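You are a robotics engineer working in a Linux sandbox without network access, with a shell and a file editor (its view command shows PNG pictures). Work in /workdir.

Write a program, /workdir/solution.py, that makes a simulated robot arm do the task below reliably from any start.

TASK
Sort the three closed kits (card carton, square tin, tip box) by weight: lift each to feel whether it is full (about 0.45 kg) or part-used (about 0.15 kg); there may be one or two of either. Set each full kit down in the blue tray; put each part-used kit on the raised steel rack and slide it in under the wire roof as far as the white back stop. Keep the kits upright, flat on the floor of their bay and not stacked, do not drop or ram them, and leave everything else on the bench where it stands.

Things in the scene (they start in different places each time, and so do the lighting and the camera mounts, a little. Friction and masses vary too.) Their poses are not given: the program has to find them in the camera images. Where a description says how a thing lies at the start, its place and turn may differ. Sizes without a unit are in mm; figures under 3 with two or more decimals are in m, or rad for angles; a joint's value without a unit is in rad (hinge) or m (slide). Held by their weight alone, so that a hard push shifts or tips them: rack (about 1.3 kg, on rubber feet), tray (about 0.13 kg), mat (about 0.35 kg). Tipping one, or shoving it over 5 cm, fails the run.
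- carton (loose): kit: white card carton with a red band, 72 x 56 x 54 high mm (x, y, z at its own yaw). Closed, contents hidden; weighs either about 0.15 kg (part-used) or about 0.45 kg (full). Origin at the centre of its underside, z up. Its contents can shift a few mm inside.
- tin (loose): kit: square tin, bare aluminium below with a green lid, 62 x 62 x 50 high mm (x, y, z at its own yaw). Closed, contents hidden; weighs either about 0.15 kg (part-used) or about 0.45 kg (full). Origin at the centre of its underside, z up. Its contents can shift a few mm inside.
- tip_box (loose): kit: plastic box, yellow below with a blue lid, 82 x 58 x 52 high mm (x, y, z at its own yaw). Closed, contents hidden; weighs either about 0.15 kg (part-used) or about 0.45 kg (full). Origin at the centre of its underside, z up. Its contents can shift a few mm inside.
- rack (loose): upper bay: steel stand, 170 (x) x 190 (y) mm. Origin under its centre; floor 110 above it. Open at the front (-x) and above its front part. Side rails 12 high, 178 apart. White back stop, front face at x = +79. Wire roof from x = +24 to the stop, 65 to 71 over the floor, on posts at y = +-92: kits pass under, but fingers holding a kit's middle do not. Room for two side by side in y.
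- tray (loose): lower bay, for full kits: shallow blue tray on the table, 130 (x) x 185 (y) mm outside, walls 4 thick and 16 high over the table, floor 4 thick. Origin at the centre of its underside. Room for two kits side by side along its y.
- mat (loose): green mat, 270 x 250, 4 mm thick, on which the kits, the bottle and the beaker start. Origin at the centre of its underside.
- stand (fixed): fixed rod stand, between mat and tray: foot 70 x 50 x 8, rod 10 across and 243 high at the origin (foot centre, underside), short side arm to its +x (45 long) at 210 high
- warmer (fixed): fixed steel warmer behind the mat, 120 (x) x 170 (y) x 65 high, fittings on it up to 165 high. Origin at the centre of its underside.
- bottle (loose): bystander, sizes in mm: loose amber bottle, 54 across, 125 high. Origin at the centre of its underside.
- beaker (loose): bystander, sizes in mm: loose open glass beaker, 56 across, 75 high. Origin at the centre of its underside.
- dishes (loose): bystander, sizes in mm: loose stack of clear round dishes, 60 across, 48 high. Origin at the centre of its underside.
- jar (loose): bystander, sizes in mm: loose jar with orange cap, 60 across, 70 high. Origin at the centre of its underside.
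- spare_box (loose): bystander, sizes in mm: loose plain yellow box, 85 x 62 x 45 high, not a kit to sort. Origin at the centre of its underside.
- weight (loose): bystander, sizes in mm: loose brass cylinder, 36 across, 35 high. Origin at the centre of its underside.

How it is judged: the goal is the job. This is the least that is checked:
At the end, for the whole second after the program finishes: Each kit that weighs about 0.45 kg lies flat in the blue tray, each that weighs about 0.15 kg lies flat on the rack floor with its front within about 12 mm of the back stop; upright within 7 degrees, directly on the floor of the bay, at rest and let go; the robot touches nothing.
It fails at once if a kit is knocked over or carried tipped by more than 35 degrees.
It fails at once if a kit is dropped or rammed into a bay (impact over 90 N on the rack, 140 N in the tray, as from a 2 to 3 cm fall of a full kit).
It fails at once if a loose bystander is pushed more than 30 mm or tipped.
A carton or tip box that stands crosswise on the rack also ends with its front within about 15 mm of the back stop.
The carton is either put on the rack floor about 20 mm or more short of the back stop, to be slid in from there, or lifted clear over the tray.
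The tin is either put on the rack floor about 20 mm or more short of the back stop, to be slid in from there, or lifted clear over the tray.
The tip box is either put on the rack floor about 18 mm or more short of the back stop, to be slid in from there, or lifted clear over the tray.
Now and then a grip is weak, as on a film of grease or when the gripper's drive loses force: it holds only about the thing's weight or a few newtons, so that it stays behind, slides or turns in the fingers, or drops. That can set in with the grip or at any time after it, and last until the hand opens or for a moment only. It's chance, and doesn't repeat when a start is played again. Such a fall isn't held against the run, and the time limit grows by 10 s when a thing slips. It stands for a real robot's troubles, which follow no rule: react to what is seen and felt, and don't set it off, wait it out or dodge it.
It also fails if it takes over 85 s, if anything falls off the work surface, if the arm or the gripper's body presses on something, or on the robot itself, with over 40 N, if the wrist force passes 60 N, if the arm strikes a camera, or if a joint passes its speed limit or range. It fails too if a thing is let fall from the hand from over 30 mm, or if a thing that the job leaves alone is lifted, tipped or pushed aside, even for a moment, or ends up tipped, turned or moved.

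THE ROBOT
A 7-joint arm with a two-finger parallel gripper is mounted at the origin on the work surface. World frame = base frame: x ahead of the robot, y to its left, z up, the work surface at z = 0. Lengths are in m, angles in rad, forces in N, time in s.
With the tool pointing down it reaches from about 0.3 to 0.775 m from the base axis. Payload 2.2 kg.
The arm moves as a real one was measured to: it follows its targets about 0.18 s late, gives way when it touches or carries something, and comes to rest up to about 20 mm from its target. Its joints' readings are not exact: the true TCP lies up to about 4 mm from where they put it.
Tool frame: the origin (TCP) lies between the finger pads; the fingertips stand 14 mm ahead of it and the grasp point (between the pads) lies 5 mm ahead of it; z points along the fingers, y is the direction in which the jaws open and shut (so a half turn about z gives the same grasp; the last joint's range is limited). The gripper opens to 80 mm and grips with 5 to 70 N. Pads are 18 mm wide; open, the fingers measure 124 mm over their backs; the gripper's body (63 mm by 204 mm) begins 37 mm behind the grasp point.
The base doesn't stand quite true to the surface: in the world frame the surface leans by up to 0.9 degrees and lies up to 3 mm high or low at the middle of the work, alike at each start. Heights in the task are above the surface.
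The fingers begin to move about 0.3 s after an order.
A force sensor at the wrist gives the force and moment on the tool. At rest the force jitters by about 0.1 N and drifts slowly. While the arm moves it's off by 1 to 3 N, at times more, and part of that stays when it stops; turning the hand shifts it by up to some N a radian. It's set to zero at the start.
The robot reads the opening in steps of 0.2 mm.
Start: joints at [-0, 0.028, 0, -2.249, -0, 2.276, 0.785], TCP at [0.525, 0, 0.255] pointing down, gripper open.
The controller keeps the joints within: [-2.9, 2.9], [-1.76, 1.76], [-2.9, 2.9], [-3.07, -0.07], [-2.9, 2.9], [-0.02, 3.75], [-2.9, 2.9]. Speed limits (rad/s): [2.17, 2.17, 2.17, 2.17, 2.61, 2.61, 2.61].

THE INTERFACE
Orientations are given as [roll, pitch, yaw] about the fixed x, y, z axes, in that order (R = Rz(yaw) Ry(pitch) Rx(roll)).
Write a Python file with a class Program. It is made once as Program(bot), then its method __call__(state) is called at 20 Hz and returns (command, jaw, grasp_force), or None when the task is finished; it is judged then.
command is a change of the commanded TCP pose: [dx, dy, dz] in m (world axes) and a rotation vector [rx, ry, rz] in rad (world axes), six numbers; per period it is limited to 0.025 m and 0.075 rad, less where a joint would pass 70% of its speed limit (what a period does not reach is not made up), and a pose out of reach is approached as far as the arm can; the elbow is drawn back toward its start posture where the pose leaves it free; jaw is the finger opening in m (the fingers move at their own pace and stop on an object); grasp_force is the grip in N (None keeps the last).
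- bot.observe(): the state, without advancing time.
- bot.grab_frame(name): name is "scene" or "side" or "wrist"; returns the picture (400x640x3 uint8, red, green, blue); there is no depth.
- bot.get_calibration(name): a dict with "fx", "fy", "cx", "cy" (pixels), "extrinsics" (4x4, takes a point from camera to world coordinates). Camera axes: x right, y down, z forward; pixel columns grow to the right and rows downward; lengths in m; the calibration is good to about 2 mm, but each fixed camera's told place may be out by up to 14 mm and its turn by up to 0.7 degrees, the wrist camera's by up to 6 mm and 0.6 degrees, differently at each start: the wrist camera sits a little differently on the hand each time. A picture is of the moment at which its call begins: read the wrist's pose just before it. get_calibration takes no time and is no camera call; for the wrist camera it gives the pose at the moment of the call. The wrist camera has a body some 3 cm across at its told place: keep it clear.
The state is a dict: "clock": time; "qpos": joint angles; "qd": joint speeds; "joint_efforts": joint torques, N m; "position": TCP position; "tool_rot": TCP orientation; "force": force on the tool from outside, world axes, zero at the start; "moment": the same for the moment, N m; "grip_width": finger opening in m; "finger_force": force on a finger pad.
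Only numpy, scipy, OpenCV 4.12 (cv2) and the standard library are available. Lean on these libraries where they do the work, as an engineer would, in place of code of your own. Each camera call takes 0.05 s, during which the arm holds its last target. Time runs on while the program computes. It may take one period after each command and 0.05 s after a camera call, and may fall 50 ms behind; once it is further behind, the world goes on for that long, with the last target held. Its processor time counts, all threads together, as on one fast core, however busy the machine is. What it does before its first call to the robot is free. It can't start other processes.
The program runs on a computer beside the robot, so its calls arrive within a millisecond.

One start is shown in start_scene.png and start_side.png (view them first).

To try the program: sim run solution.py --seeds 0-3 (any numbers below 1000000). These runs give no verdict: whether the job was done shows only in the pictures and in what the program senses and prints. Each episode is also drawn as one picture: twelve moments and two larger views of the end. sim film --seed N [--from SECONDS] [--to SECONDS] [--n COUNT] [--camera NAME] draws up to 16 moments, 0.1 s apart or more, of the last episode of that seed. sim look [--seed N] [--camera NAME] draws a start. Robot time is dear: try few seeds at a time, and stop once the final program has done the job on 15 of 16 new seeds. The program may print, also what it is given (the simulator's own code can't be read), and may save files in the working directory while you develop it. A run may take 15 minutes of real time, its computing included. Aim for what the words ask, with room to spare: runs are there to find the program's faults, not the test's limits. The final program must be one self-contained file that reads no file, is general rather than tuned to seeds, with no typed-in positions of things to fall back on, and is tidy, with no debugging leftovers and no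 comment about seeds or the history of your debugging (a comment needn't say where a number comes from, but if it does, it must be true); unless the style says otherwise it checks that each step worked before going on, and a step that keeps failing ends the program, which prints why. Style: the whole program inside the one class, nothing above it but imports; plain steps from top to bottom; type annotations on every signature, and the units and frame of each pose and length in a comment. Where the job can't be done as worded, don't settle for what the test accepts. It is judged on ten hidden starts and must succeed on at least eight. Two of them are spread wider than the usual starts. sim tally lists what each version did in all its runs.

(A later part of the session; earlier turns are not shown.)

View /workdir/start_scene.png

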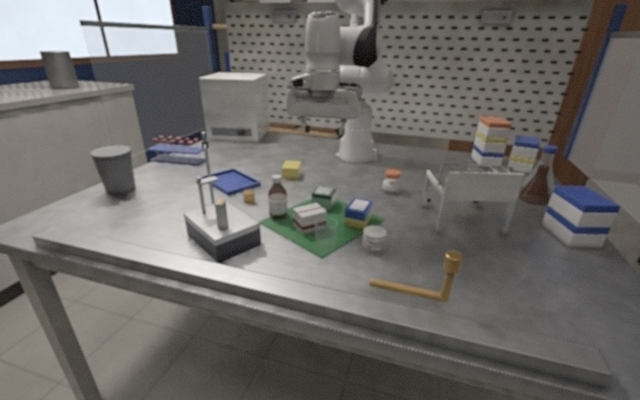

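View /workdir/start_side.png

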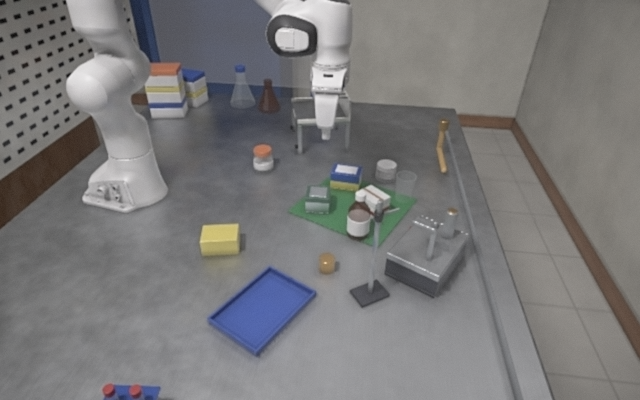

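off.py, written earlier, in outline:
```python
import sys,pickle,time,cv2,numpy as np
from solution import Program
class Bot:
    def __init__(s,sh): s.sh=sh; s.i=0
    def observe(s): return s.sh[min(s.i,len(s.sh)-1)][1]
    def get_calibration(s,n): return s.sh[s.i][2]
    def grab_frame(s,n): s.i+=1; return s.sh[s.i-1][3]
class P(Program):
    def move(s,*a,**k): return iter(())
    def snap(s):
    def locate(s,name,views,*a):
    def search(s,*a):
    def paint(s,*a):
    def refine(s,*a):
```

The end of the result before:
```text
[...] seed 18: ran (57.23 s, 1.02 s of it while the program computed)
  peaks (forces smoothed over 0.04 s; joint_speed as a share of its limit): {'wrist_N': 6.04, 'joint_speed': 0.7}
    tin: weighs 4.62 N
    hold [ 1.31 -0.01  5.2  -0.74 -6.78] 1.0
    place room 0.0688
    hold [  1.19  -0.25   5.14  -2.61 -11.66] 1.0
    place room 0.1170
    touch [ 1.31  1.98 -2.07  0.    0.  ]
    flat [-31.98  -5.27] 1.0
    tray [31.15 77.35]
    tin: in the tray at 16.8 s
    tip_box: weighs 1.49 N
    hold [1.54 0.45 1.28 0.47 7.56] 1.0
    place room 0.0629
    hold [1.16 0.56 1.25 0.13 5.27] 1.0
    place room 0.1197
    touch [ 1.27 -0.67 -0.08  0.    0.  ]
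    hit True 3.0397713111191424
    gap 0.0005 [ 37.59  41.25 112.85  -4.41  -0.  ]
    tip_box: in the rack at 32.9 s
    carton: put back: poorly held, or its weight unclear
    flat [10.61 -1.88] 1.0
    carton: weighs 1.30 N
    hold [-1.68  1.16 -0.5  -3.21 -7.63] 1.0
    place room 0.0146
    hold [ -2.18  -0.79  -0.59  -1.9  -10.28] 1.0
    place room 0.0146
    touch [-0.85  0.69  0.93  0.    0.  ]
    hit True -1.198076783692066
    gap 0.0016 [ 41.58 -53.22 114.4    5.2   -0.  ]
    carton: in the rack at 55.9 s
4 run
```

```bash
cd /workdir && OMP_NUM_THREADS=1 python3 lg.py 15 im; ls -t pics | head -4; python3 - <<'E'
import pickle,cv2
sh=pickle.load(open('runs/seed15.pkl','rb'))[0]
cv2.imwrite('a.png',cv2.resize(sh[7][3][...,::-1],None,fx=2,fy=2))
E
```

View /workdir/m.png

```text
[ 4.5  0.3  3.9]
3 4.1 rack [ 500.0  330.0    0.0] (array([ 605.5,  316.1,    2.4]), np.float64(0.302)) 0.83
3 4.1 mat [520.0 -20.0   0.0] (array([ 494.3,   19.4,    1.5]), np.float64(-1.322)) 0.95
3 4.1 carton [ 494.3   19.4    4.0] (array([ 421.6,   71.5,    9.6]), np.float64(-0.228)) 0.95
3 4.1 tin [ 494.3   19.4    4.0] (array([ 566.4,   40.2,    4.6]), np.float64(0.705)) 1.0
3 4.1 tip_box [ 494.3   19.4    4.0] (array([457.1, -64.2,   9.0]), np.float64(-0.051)) 0.99
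3 4.1 bottle [ 494.3   19.4    4.0] (array([588.5, -69.9,   3.8]), np.float64(-0.082)) 0.86
3 4.1 tray [ 460.0 -360.0    0.0] (array([ 381.2, -311.6,    5.4]), np.float64(-0.283)) 1.0
3 4.1 stand [ 437.7 -146.1    0.0] (array([ 566.8, -268.0,    0.5]), np.float64(-0.309)) 0.85
3 4.1 beaker [ 494.3   19.4    4.0] (array([ 565.7,  145.7,    3.1]), np.float64(-0.145)) 0.78
3 4.1 jar [ 494.3   19.4    0.0] (array([371.6, 199.1,  -0.7]), np.float64(0.007)) 1.0
3 4.1 spare_box [ 494.3   19.4    0.0] None 0
3 4.1 warmer [ 754.3   19.4    0.0] (array([768.6,  15.2,  -0.7]), np.float64(0.174)) 0.99
4 6.7 carton [ 421.6   71.5    9.6] (array([ 422.2,   71.7,    8.9]), np.float64(-0.217)) 1.0
6 12.4 tray [ 381.2 -311.6    5.4] (array([ 390.1, -312.9,   -0.0]), np.float64(-0.273)) 1.0
7 16.4 tray [ 390.1 -312.9   -0.0] (array([ 389.4, -313.2,   -0.3]), np.float64(-0.276)) 1.0
7 16.4 carton [ 378.7 -359.0    5.4] (array([ 375.5, -361.6,    7.4]), np.float64(-0.279)) 0.99
8 17.6 carton [ 377.7 -358.1    4.0] (array([ 372.2, -365.4,   12.8]), np.float64(-0.288)) 1.0
9 18.5 tray [ 389.4 -313.2   -0.3] (array([ 390.1, -314.0,   -0.8]), np.float64(-0.275)) 0.98
9 18.5 carton [ 372.2 -365.4   12.8] (array([ 378.8, -363.6,   11.2]), np.float64(-0.28)) 0.99
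10 19.8 carton [ 371.3 -366.3    4.0] (array([ 371.6, -365.6,   11.7]), np.float64(-0.286)) 0.97
11 20.7 carton [ 371.6 -365.6   11.7] (array([ 380.2, -362.5,    7.6]), np.float64(-0.278)) 0.85
13 25.4 tray [ 390.1 -314.0   -0.8] (array([ 390.2, -311.6,   -0.4]), np.float64(-0.273)) 1.0
14 29.1 tray [ 390.2 -311.6   -0.4] (array([ 389.6, -313.2,   -0.2]), np.float64(-0.275)) 0.97
14 29.1 carton [ 377.1 -359.1    7.7] (array([ 372.2, -361.2,    7.2]), np.float64(-0.281)) 0.99
15 30.4 carton [ 376.4 -358.1    4.0] (array([ 368.2, -364.9,   12.6]), np.float64(-0.29)) 0.9
16 31.3 carton [ 368.2 -364.9   12.6] (array([ 376.6, -362.2,    7.8]), np.float64(-0.28)) 0.79
18 36.0 tray [ 389.6 -313.2   -0.2] (array([ 390.3, -311.7,   -0.5]), np.float64(-0.272)) 1.0
19 39.8 tray [ 390.3 -311.7   -0.5] (array([ 389.6, -313.2,   -0.2]), np.float64(-0.276)) 0.98
19 39.8 carton [ 377.2 -359.2    7.9] (array([ 372.6, -361.4,    7.4]), np.float64(-0.283)) 1.0
20 41.0 carton [ 376.3 -358.2    4.0] (array([ 367.4, -364.7,   10.4]), np.float64(-0.286)) 0.88
21 42.0 carton [ 367.4 -364.7   10.4] (array([ 377.0, -362.3,    7.2]), np.float64(-0.281)) 0.85
23 46.6 tray [ 389.6 -313.2   -0.2] (array([ 390.4, -311.7,   -0.5]), np.float64(-0.272)) 1.0
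24 49.9 tray [ 390.4 -311.7   -0.5] (array([ 389.6, -313.5,   -0.0]), np.float64(-0.276)) 0.95
24 49.9 carton [ 376.8 -358.8   13.7] (array([ 374.9, -361.9,   12.1]), np.float64(-0.282)) 0.92
film_30_18.png
film_30_17.png
film_30_16.png
film_30_15.png
```

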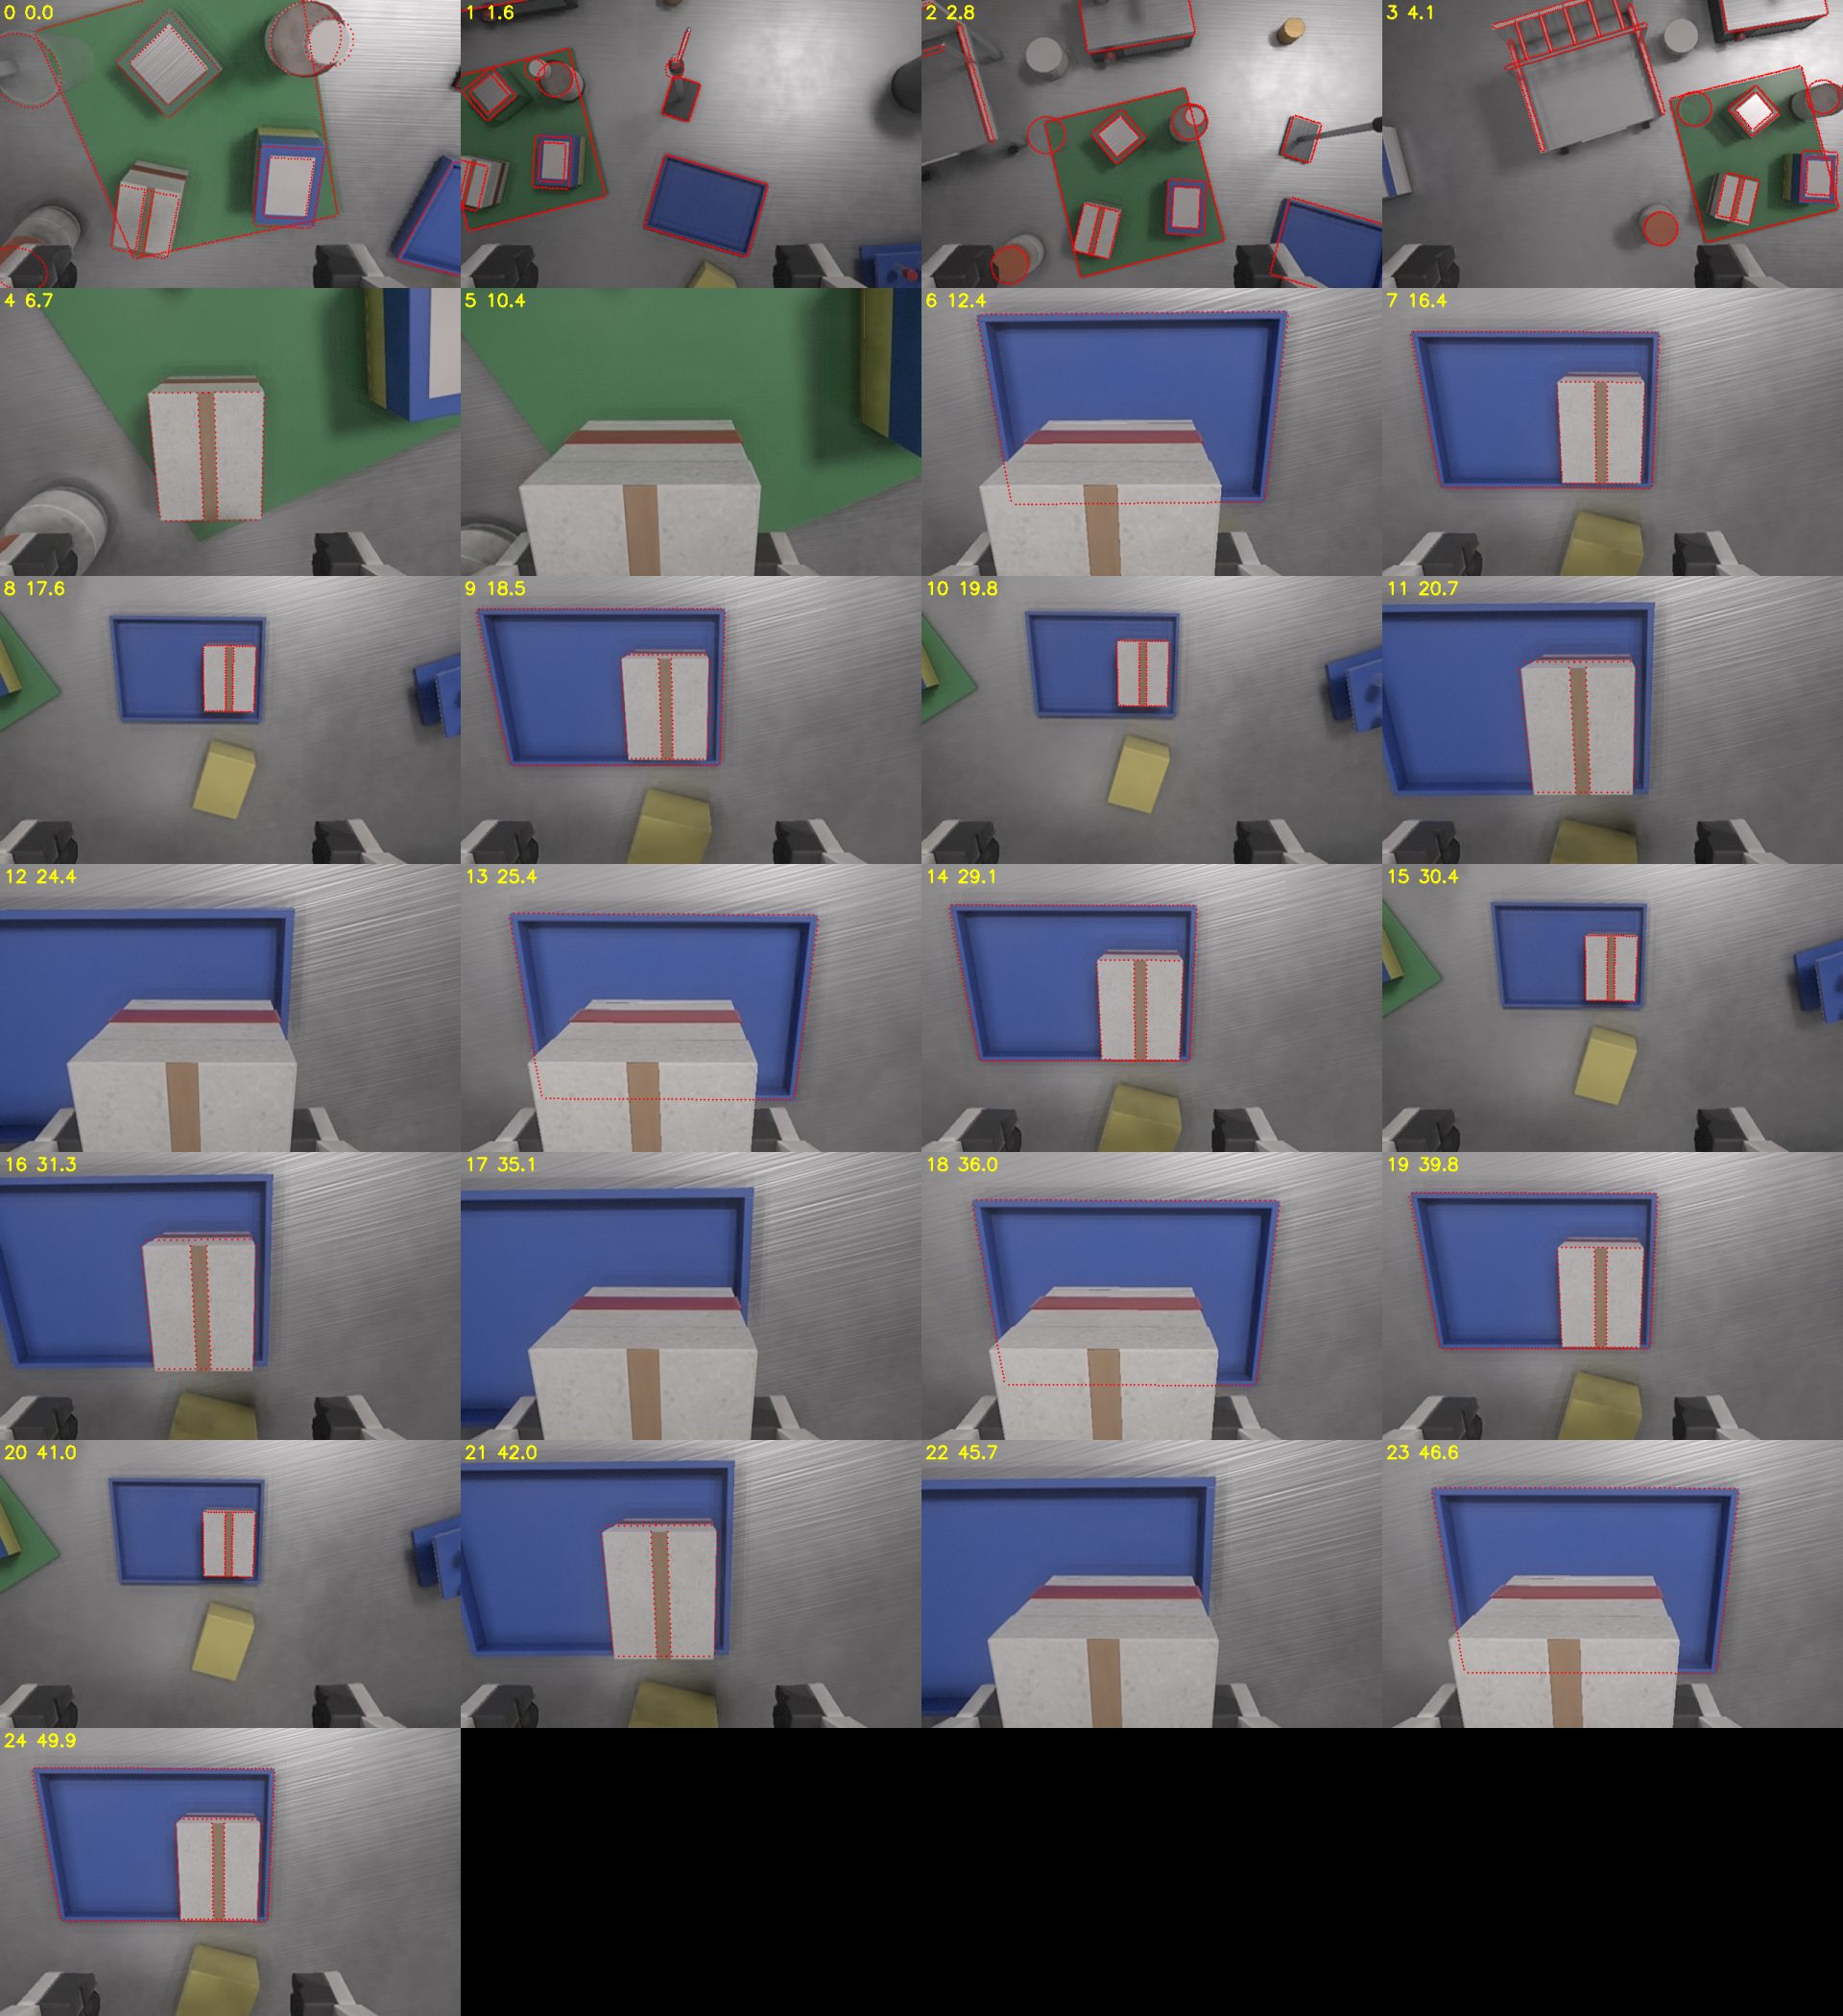

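```bash
cd /workdir && cat > fl.py <<'E'
from off import *
for f in sys.argv[1:]:
    sh,log,ev,mount,poses=pickle.load(open(f,'rb')); p=Program(Bot(sh)); p.mount=mount
    for k,n,c,q,sup in ev:
        if n not in p.KITS or k<4 or q is None: continue
        p.bot.i=k; p.state=sh[k][1]; v=p.snap(); m=p.models[n]
        if abs(p.hand_pose()[4])>.15: continue
        cam=p.relative(q,np.r_[v.camera[:3,3],0,0])[:2]; e=m.edges; half=np.array(p.KITS[n][:2])/2
        face=((abs(e[:,:2])>half-1e-4)&((cam-e[:,:2])*e[:,:2]>0)).any(1)
        m2=m._replace(edges=e[~face]); lw=(0.05, 0.05, 0.01, 0.5, 0.3, 0.3)
        a,s=p.refine(m,v,np.r_[q,0],lw); b,s2=p.refine(m2,v,np.r_[q,0],lw); d,s3=p.refine(m2,v,q)
        print(f[5:],k,f'{n:8}',a[4:]*1e3,round(s,2),b[4:]*1e3,round(s2,2),'shift',p.relative(q,d)[:4]*1e3,round(q[2]*1e3,1),round(s3,2))
E
OMP_NUM_THREADS=1 python3 fl.py runs/seed1[5-8].pkl runs/seed[6-9].pkl runs_a/seed7.pkl; python3 lg.py 15 47 49 1
```

```text
seed15.pkl 4 carton   [4.  5.4] 1.0 [0.7 3.1] 1.0 shift [ 0.2  0.   0.1 -0. ] 8.9 1.0
seed15.pkl 7 carton   [-137.6  -47.2] 0.99 [-24.9 -19.4] 1.0 shift [ 0.2 -0.   0.3 -0.6] 7.4 1.0
seed15.pkl 8 carton   [-83.2  13.3] 1.0 [-17.9  13.2] 1.0 shift [-0.7 -0.   0.9 -0.8] 12.8 1.0
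seed15.pkl 9 carton   [-116.2  -48.8] 0.99 [-21.2 -13. ] 1.0 shift [-2.9  0.2 -3.6 -2.3] 11.2 1.0
seed15.pkl 10 carton   [-97.2 -25.3] 1.0 [-44.6  -5.1] 1.0 shift [-0.9 -0.   0.3  0.3] 11.7 1.0
seed15.pkl 11 carton   [-106.9  -38.4] 0.98 [-16.4 -12.1] 1.0 shift [-3.2  0.2 -2.1 -2.2] 7.6 1.0
seed15.pkl 14 carton   [-137.    -9.1] 0.99 [-28.9  -0.6] 1.0 shift [ 0.4 -0.   0.5 -1.2] 7.2 1.0
seed15.pkl 15 carton   [-107.6  -24.5] 1.0 [-38.7 -14.9] 1.0 shift [-0.3 -0.   1.2 -0.8] 12.6 1.0
seed15.pkl 16 carton   [-105.6  -43.5] 0.98 [-16.7 -12.4] 1.0 shift [-3.1  0.2 -2.4 -2.7] 7.8 1.0
seed15.pkl 19 carton   [-138.5  -37.3] 0.98 [-25.3 -10.8] 1.0 shift [ 0.3 -0.   0.4 -0.9] 7.4 1.0
seed15.pkl 20 carton   [-110.8   19.9] 1.0 [-38.3   0.7] 1.0 shift [ 0.4 -0.   1.8 -1.6] 10.4 1.0
seed15.pkl 21 carton   [-107.7  -38.6] 0.97 [-17.1  -8.9] 1.0 shift [-3.3  0.2 -1.7 -1.6] 7.2 1.0
seed15.pkl 24 carton   [-133.4  -21.8] 0.99 [-27.3  -1.3] 1.0 shift [-2.6  0.1 -3.5  0.4] 12.1 1.0
seed16.pkl 4 carton   [  2.1 -21.9] 1.0 [ -0.3 -19.7] 1.0 shift [-0.  -0.  -0.   0.7] 9.4 1.0
seed16.pkl 7 carton   [  4.3 -16.7] 1.0 [-17.1 -16.6] 1.0 shift [ 0.1 -0.   0.2 -0.1] 7.4 1.0
seed16.pkl 8 tin      [12.9 11. ] 1.0 [11.  -1.8] 1.0 shift [ 0.   0.5 -0.6 -0.2] 6.9 1.0
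seed16.pkl 12 tip_box  [ 12.5 -12.6] 1.0 [ 22.6 -14.3] 1.0 shift [-0.7  0.  -0.9  2.2] 6.9 0.99
seed16.pkl 13 tip_box  [ 17.2 -37.5] 0.97 [ 24.4 -34.3] 0.99 shift [-0.2  0.   0.1  0.4] 7.8 0.99
seed16.pkl 14 tip_box  [11.2 -5.2] 1.0 [17.8  1.4] 1.0 shift [-0.5  0.1 -0.6  2.4] 7.1 1.0
seed17.pkl 4 carton   [ 3.4 -4. ] 1.0 [12. -3.] 1.0 shift [ 0.   0.  -0.  -0.3] 8.9 1.0
seed17.pkl 8 tin      [ 1.5 -8. ] 1.0 [ 8.5 -1.6] 1.0 shift [-0.2  0.  -0.2 -2.8] 6.0 1.0
seed17.pkl 12 tip_box  [22.9 -1.4] 1.0 [32.9  0.5] 1.0 shift [-0.3  0.1 -0.3  0.1] 6.1 1.0
seed17.pkl 15 tip_box  [3.3 3.1] 1.0 [9.1 3.9] 1.0 shift [-0.2  0.  -0.3 -0.6] 4.1 1.0
seed18.pkl 4 tin      [-23.2  -6.9] 1.0 [-2.4 -7.8] 1.0 shift [-0.4  0.  -0.5  0.1] 4.9 1.0
seed18.pkl 7 tin      [-32.   -5.3] 1.0 [-12.  -10.1] 1.0 shift [-0.4  0.  -0.5  0.4] 4.0 1.0
seed18.pkl 8 tip_box  [25.7 -8.6] 0.99 [30.6 -8.8] 1.0 shift [-0.  -0.   0.  -0.4] 5.4 1.0
seed18.pkl 12 carton   [10.1 -9.4] 1.0 [14. -5.] 1.0 shift [ 0.3 -0.   0.2  0.9] 8.0 1.0
seed18.pkl 13 carton   [10.6 -1.9] 1.0 [15.2 -2.4] 1.0 shift [ 0.3 -0.   0.8  1.2] 9.3 1.0
seed18.pkl 14 carton   [  9.5 -15.1] 1.0 [ 12.4 -11.9] 1.0 shift [ 0.3 -0.   0.3  1.4] 7.8 1.0
seed6.pkl 4 carton   [12.1  4.3] 1.0 [9.6 6.9] 1.0 shift [ 0.4 -0.   0.3  0.7] 8.0 1.0
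seed6.pkl 5 carton   [15.9 -7.7] 1.0 [15.2 -9.8] 1.0 shift [ 0.4 -0.   1.1  1. ] 9.8 1.0
seed6.pkl 6 carton   [9.8 7.7] 1.0 [9.1 8. ] 1.0 shift [ 0.4 -0.   0.3  0.3] 8.0 1.0
seed6.pkl 9 carton   [15.2  0. ] 1.0 [-18.8   3.8] 1.0 shift [0.6 0.  0.9 2.1] 7.2 1.0
seed6.pkl 10 tin      [-35.1  -9.9] 1.0 [-21.3  -4.5] 1.0 shift [-0.6  0.1 -0.8  3.4] 4.6 1.0
seed6.pkl 13 tin      [-44.5 -12.3] 1.0 [-21.1  -1.4] 1.0 shift [-0.4  0.  -0.6  0.7] 4.1 1.0
seed6.pkl 14 tip_box  [25.7 -0.8] 0.99 [31.7  0.2] 1.0 shift [-0.1  0.  -0.2  1.6] 5.6 1.0
seed6.pkl 17 tip_box  [  15.8 -237.8] 0.99 [  27.9 -221.6] 1.0 shift [-0.9  0.  -0.7 -1.5] 114.7 0.82
seed6.pkl 19 tip_box  [  39.4 -123.2] 1.0 [  39.4 -123.2] 1.0 shift [-0.  -0.  -0.6  0.4] 114.6 1.0
seed6.pkl 20 tip_box  [  29.1 -225.2] 0.97 [  22. -232.] 1.0 shift [ 1.1 -0.   0.6 -4.1] 113.4 0.83
seed7.pkl 4 tip_box  [18.6 -5.3] 1.0 [19.  -2.5] 1.0 shift [-0.1  0.  -0.2  1.9] 7.0 1.0
seed7.pkl 8 tin      [ 25.2 -29.3] 1.0 [ 21.2 -29.7] 1.0 shift [ 0.2 -0.  -0.3 -2.3] 6.9 1.0
seed7.pkl 11 tin      [ -6.5 -39. ] 1.0 [ 10.  -34.7] 1.0 shift [-0.3 -0.  -0.3  1. ] 4.8 1.0
seed7.pkl 12 carton   [-2.3  2.9] 1.0 [-9.9  4.1] 1.0 shift [-0.  -0.   0.  -0.3] 8.1 1.0
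seed8.pkl 5 carton   [  2.4 -11.8] 1.0 [  1.3 -11.6] 1.0 shift [ 0.1 -0.   0.  -1. ] 7.9 1.0
seed8.pkl 8 carton   [12. -1.] 1.0 [-22.9  -4.2] 1.0 shift [ 0.4 -0.   0.5 -0.1] 7.2 1.0
seed8.pkl 9 tin      [-2.1  1.6] 1.0 [10.2  7.4] 1.0 shift [-0.5  0.1 -0.6  0.8] 5.1 1.0
seed8.pkl 12 tin      [-12.6 -21.4] 1.0 [ 14.6 -25.5] 0.99 shift [-0.6  0.  -0.9  1.2] 4.3 1.0
seed8.pkl 13 tip_box  [ 22.9 -10.7] 1.0 [30.1 -4.9] 1.0 shift [-0.4  0.  -0.5  0.6] 5.9 1.0
seed9.pkl 4 tip_box  [24. -2.] 1.0 [35.3  2.5] 1.0 shift [-0.5  0.1 -0.6  0. ] 6.2 1.0
seed9.pkl 8 tin      [15.7 -8.2] 1.0 [25.7 -7. ] 1.0 shift [-0.2  0.  -0.3  0.1] 5.5 1.0
seed9.pkl 11 tin      [ -4.  -15.2] 1.0 [25.7 -1.5] 1.0 shift [-0.5  0.  -0.7  1.7] 4.7 1.0
seed9.pkl 12 carton   [5.7 3. ] 1.0 [18.8  1.6] 1.0 shift [ 0.2 -0.   0.2  0.5] 6.9 1.0
a/seed7.pkl 4 tip_box  [ 18.5 -10. ] 1.0 [20.3 -5.4] 1.0 shift [-0.1  0.  -0.1  2.5] 7.0 1.0
a/seed7.pkl 8 tin      [ 25.9 -31. ] 0.99 [ 18.7 -31.5] 1.0 shift [ 0.3 -0.1 -0.4  2.4] 7.0 1.0
a/seed7.pkl 11 tin      [ -28.  -255.6] 1.0 [ -18.1 -253.6] 1.0 shift [-0.9  0.3 -2.9  5.6] 8.7 0.7
a/seed7.pkl 13 tin      [ -35.  -244.1] 0.99 [ -28.5 -234.5] 0.99 shift [-0.8  0.  -0.5  6.1] 1.7 0.8
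a/seed7.pkl 16 tin      [ -28.  -251.7] 0.99 [ -24.7 -240.2] 0.99 shift [-0.6  0.  -0.8  2.2] 1.3 0.82
a/seed7.pkl 17 carton   [-2.2 -3.3] 1.0 [-5.7 -2.9] 1.0 shift [-0.1  0.  -0.1  0.4] 8.3 1.0
47.02 [ 385.4 -323.3  128.5] [  3.1  20.8  29.4] [-1 -2 -4] F [ 0.8  0.2 -3.5] w55.4 ff50.0 set_down/move
47.07 [ 384.0 -328.2  122.8] [  3.0  20.7  30.6] [-2 -2 -4] F [ 1.2 -0.2 -4.1] w55.4 ff50.0 set_down/move
47.12 [ 382.3 -333.4  116.3] [  2.4  19.6  30.0] [-2 -1 -5] F [ 0.9 -0.3 -4.1] w55.4 ff50.0 set_down/move
47.17 [ 380.5 -338.7  109.2] [  1.5  17.6  27.6] [-1  0 -5] F [ 0.1 -0.4 -5.1] w55.4 ff50.0 set_down/move
47.22 [ 378.9 -343.6  101.9] [  0.5  14.9  23.3] [ 0  1 -5] F [-0.2 -1.3 -5.6] w55.4 ff50.0 set_down/move
47.27 [ 377.6 -347.9   94.7] [-0.7 11.3 17.2] [ 1  3 -6] F [ 0.5 -1.4 -5.5] w55.4 ff50.0 set_down/move
47.32 [ 376.7 -351.6   88.1] [-1.5  7.6 10.6] [ 2  4 -6] F [ 0.2 -0.7 -4.3] w55.4 ff50.0 set_down/settle/wait
47.37 [ 376.3 -354.4   82.5] [-2.0  4.8  5.0] [ 3  4 -6] F [ 0.1 -1.0 -5.5] w55.4 ff50.0 set_down/settle/wait
47.42 [ 376.4 -356.3   78.5] [-1.9  2.9  1.0] [ 4  5 -6] F [ 0.5 -1.2 -5.6] w55.4 ff50.0 set_down/settle/wait
47.47 [ 376.9 -357.4   75.9] [-1.3  1.8 -1.2] [ 4  5 -6] F [-0.1 -0.4 -5.3] w55.4 ff50.0 set_down/lower/move
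47.52 [ 377.7 -358.2   74.6] [-0.5  1.0 -1.6] [ 3  4 -4] F [ 0.1  0.2 -5.3] w55.4 ff50.0 set_down/lower/move
47.57 [ 378.5 -359.0   74.1] [ 0.3  0.2 -0.6] [ 2  3 -3] F [ 0.2 -0.0 -5.2] w55.4 ff50.0 set_down/lower/move
47.62 [ 379.0 -359.6   74.1] [ 0.8 -0.4  1.4] [ 1  2 -2] F [ 0.6 -0.4 -4.7] w55.4 ff50.0 set_down/lower/move
47.67 [ 379.2 -360.0   74.3] [ 1.0 -0.8  3.8] [ 0  1 -1] F [ 0.5 -0.2 -4.3] w55.4 ff50.0 set_down/lower/move
47.72 [ 379.2 -360.2   74.3] [ 1.0 -1.0  6.2] [ 0  1 -1] F [ 0.5 -0.3 -4.5] w55.4 ff50.0 set_down/lower/move
47.77 [ 379.1 -360.3   74.0] [ 0.9 -1.1  8.5] [-1  0 -2] F [ 0.4 -0.4 -4.1] w55.4 ff50.0 set_down/lower/move
47.82 [ 379.0 -360.3   73.4] [ 0.7 -1.1 10.4] [ 0  1 -2] F [ 0.2 -0.2 -4.0] w55.4 ff50.0 set_down/lower/move
47.87 [ 378.8 -360.2   72.2] [ 0.6 -1.0 11.7] [ 0  1 -2] F [ 0.1 -0.2 -4.0] w55.4 ff50.0 set_down/lower/move
47.92 [ 378.7 -360.1   70.4] [ 0.4 -0.9 12.1] [ 0  1 -2] F [ 0.5  0.2 -3.9] w55.4 ff50.0 set_down/lower/move
47.97 [ 378.5 -359.9   68.1] [ 0.2 -0.7 11.8] [ 0  0 -2] F [ 0.7  0.2 -4.2] w55.4 ff50.0 set_down/lower/move
48.02 [ 378.2 -359.6   65.4] [-0.1 -0.4 10.6] [ 0  1 -2] F [-0.0 -0.1 -4.0] w55.4 ff50.0 set_down/lower/move
48.07 [ 377.9 -359.2   62.5] [-0.4 -0.0  8.7] [ 0  1 -2] F [-0.0 -0.5 -3.8] w55.4 ff50.0 set_down/lower/move
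48.12 [ 377.5 -358.9   59.7] [-0.8  0.3  6.2] [ 0  1 -1] F [ 0.2  0.3 -4.4] w55.4 ff50.0 set_down/lower/move
48.17 [ 377.5 -358.8   57.5] [ 0.0  0.0  0.0] [ 0  0 -1] F [-9.4  9.3 24.6] w55.4 ff50.0 set_down/lower/move/halt
48.22 [ 377.8 -359.1   57.7] [ 0.4 -0.3  0.2] [-1 -1 -1] F [-0.1  0.2 -2.4] w55.4 ff50.0 set_down/await_jaw
48.27 [ 378.0 -359.2   57.7] [ 0.5 -0.5  0.2] [-1 -1 -1] F [ 0.1 -0.0 -2.8] w55.4 ff50.0 set_down/await_jaw
48.32 [ 378.0 -359.2   57.7] [ 0.5 -0.5  0.2] [-1 -1 -1] F [ 0.1  0.3 -2.6] w55.4 ff50.0 set_down/await_jaw
48.37 [ 378.0 -359.2   57.7] [ 0.5 -0.5  0.2] [-1 -1 -1] F [-0.0  0.2 -2.6] w55.4 ff50.0 set_down/await_jaw
48.42 [ 378.0 -359.2   57.7] [ 0.5 -0.5  0.2] [-1 -1 -1] F [-0.0  0.1 -2.7] w55.4 ff50.0 set_down/await_jaw
48.47 [ 378.0 -359.2   57.7] [ 0.5 -0.5  0.2] [-1 -1 -1] F [ 0.0  0.2 -2.7] w55.4 ff50.0 set_down/await_jaw
48.52 [ 378.0 -359.2   57.7] [ 0.5 -0.5  0.2] [-1 -1 -1] F [ 0.1  0.2 -2.7] w55.4 ff50.0 set_down/await_jaw
48.57 [ 378.1 -359.4   57.9] [ 0.6 -0.6  0.3] [-2 -1 -1] F [ 0.1  0.3  0.3] w57.4 ff0.0 set_down/await_jaw
48.62 [ 378.6 -359.9   58.3] [ 1.1 -1.1  0.8] [-3 -2 -1] F [ 0.1 -0.3  0.6] w61.5 ff0.0 set_down/await_jaw
48.67 [ 379.1 -360.4   58.7] [ 1.7 -1.6  0.1] [-3 -3 -1] F [ 0.1 -0.3  0.5] w63.8 ff0.0 check_tray/move
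48.72 [ 379.5 -360.8   59.0] [ 2.0 -2.0 -2.6] [-4 -4  0] F [ 0.1 -0.4  0.4] w64.5 ff0.0 check_tray/move
48.77 [ 379.6 -360.9   59.2] [ 2.1 -2.1 -6.9] [-4 -4  0] F [-0.1 -0.0 -0.1] w64.9 ff0.0 check_tray/move
48.82 [ 379.8 -361.1   60.0] [  2.4  -2.3 -11.6] [-5 -5  0] F [ 0.0 -0.5 -0.5] w64.9 ff0.0 check_tray/move
48.87 [ 379.8 -361.1   62.1] [  2.3  -2.3 -15.4] [-4 -4  0] F [ 0.1  0.0 -1.0] w64.9 ff0.0 check_tray/move
48.92 [ 379.7 -361.0   65.9] [  2.2  -2.2 -17.6] [-2 -2  0] F [-0.4 -0.4 -0.4] w64.9 ff0.0 check_tray/move
48.97 [ 379.6 -360.9   70.8] [  2.1  -2.1 -18.1] [-1  0  0] F [ 0.2 -0.4 -0.4] w64.9 ff0.0 check_tray/move
```

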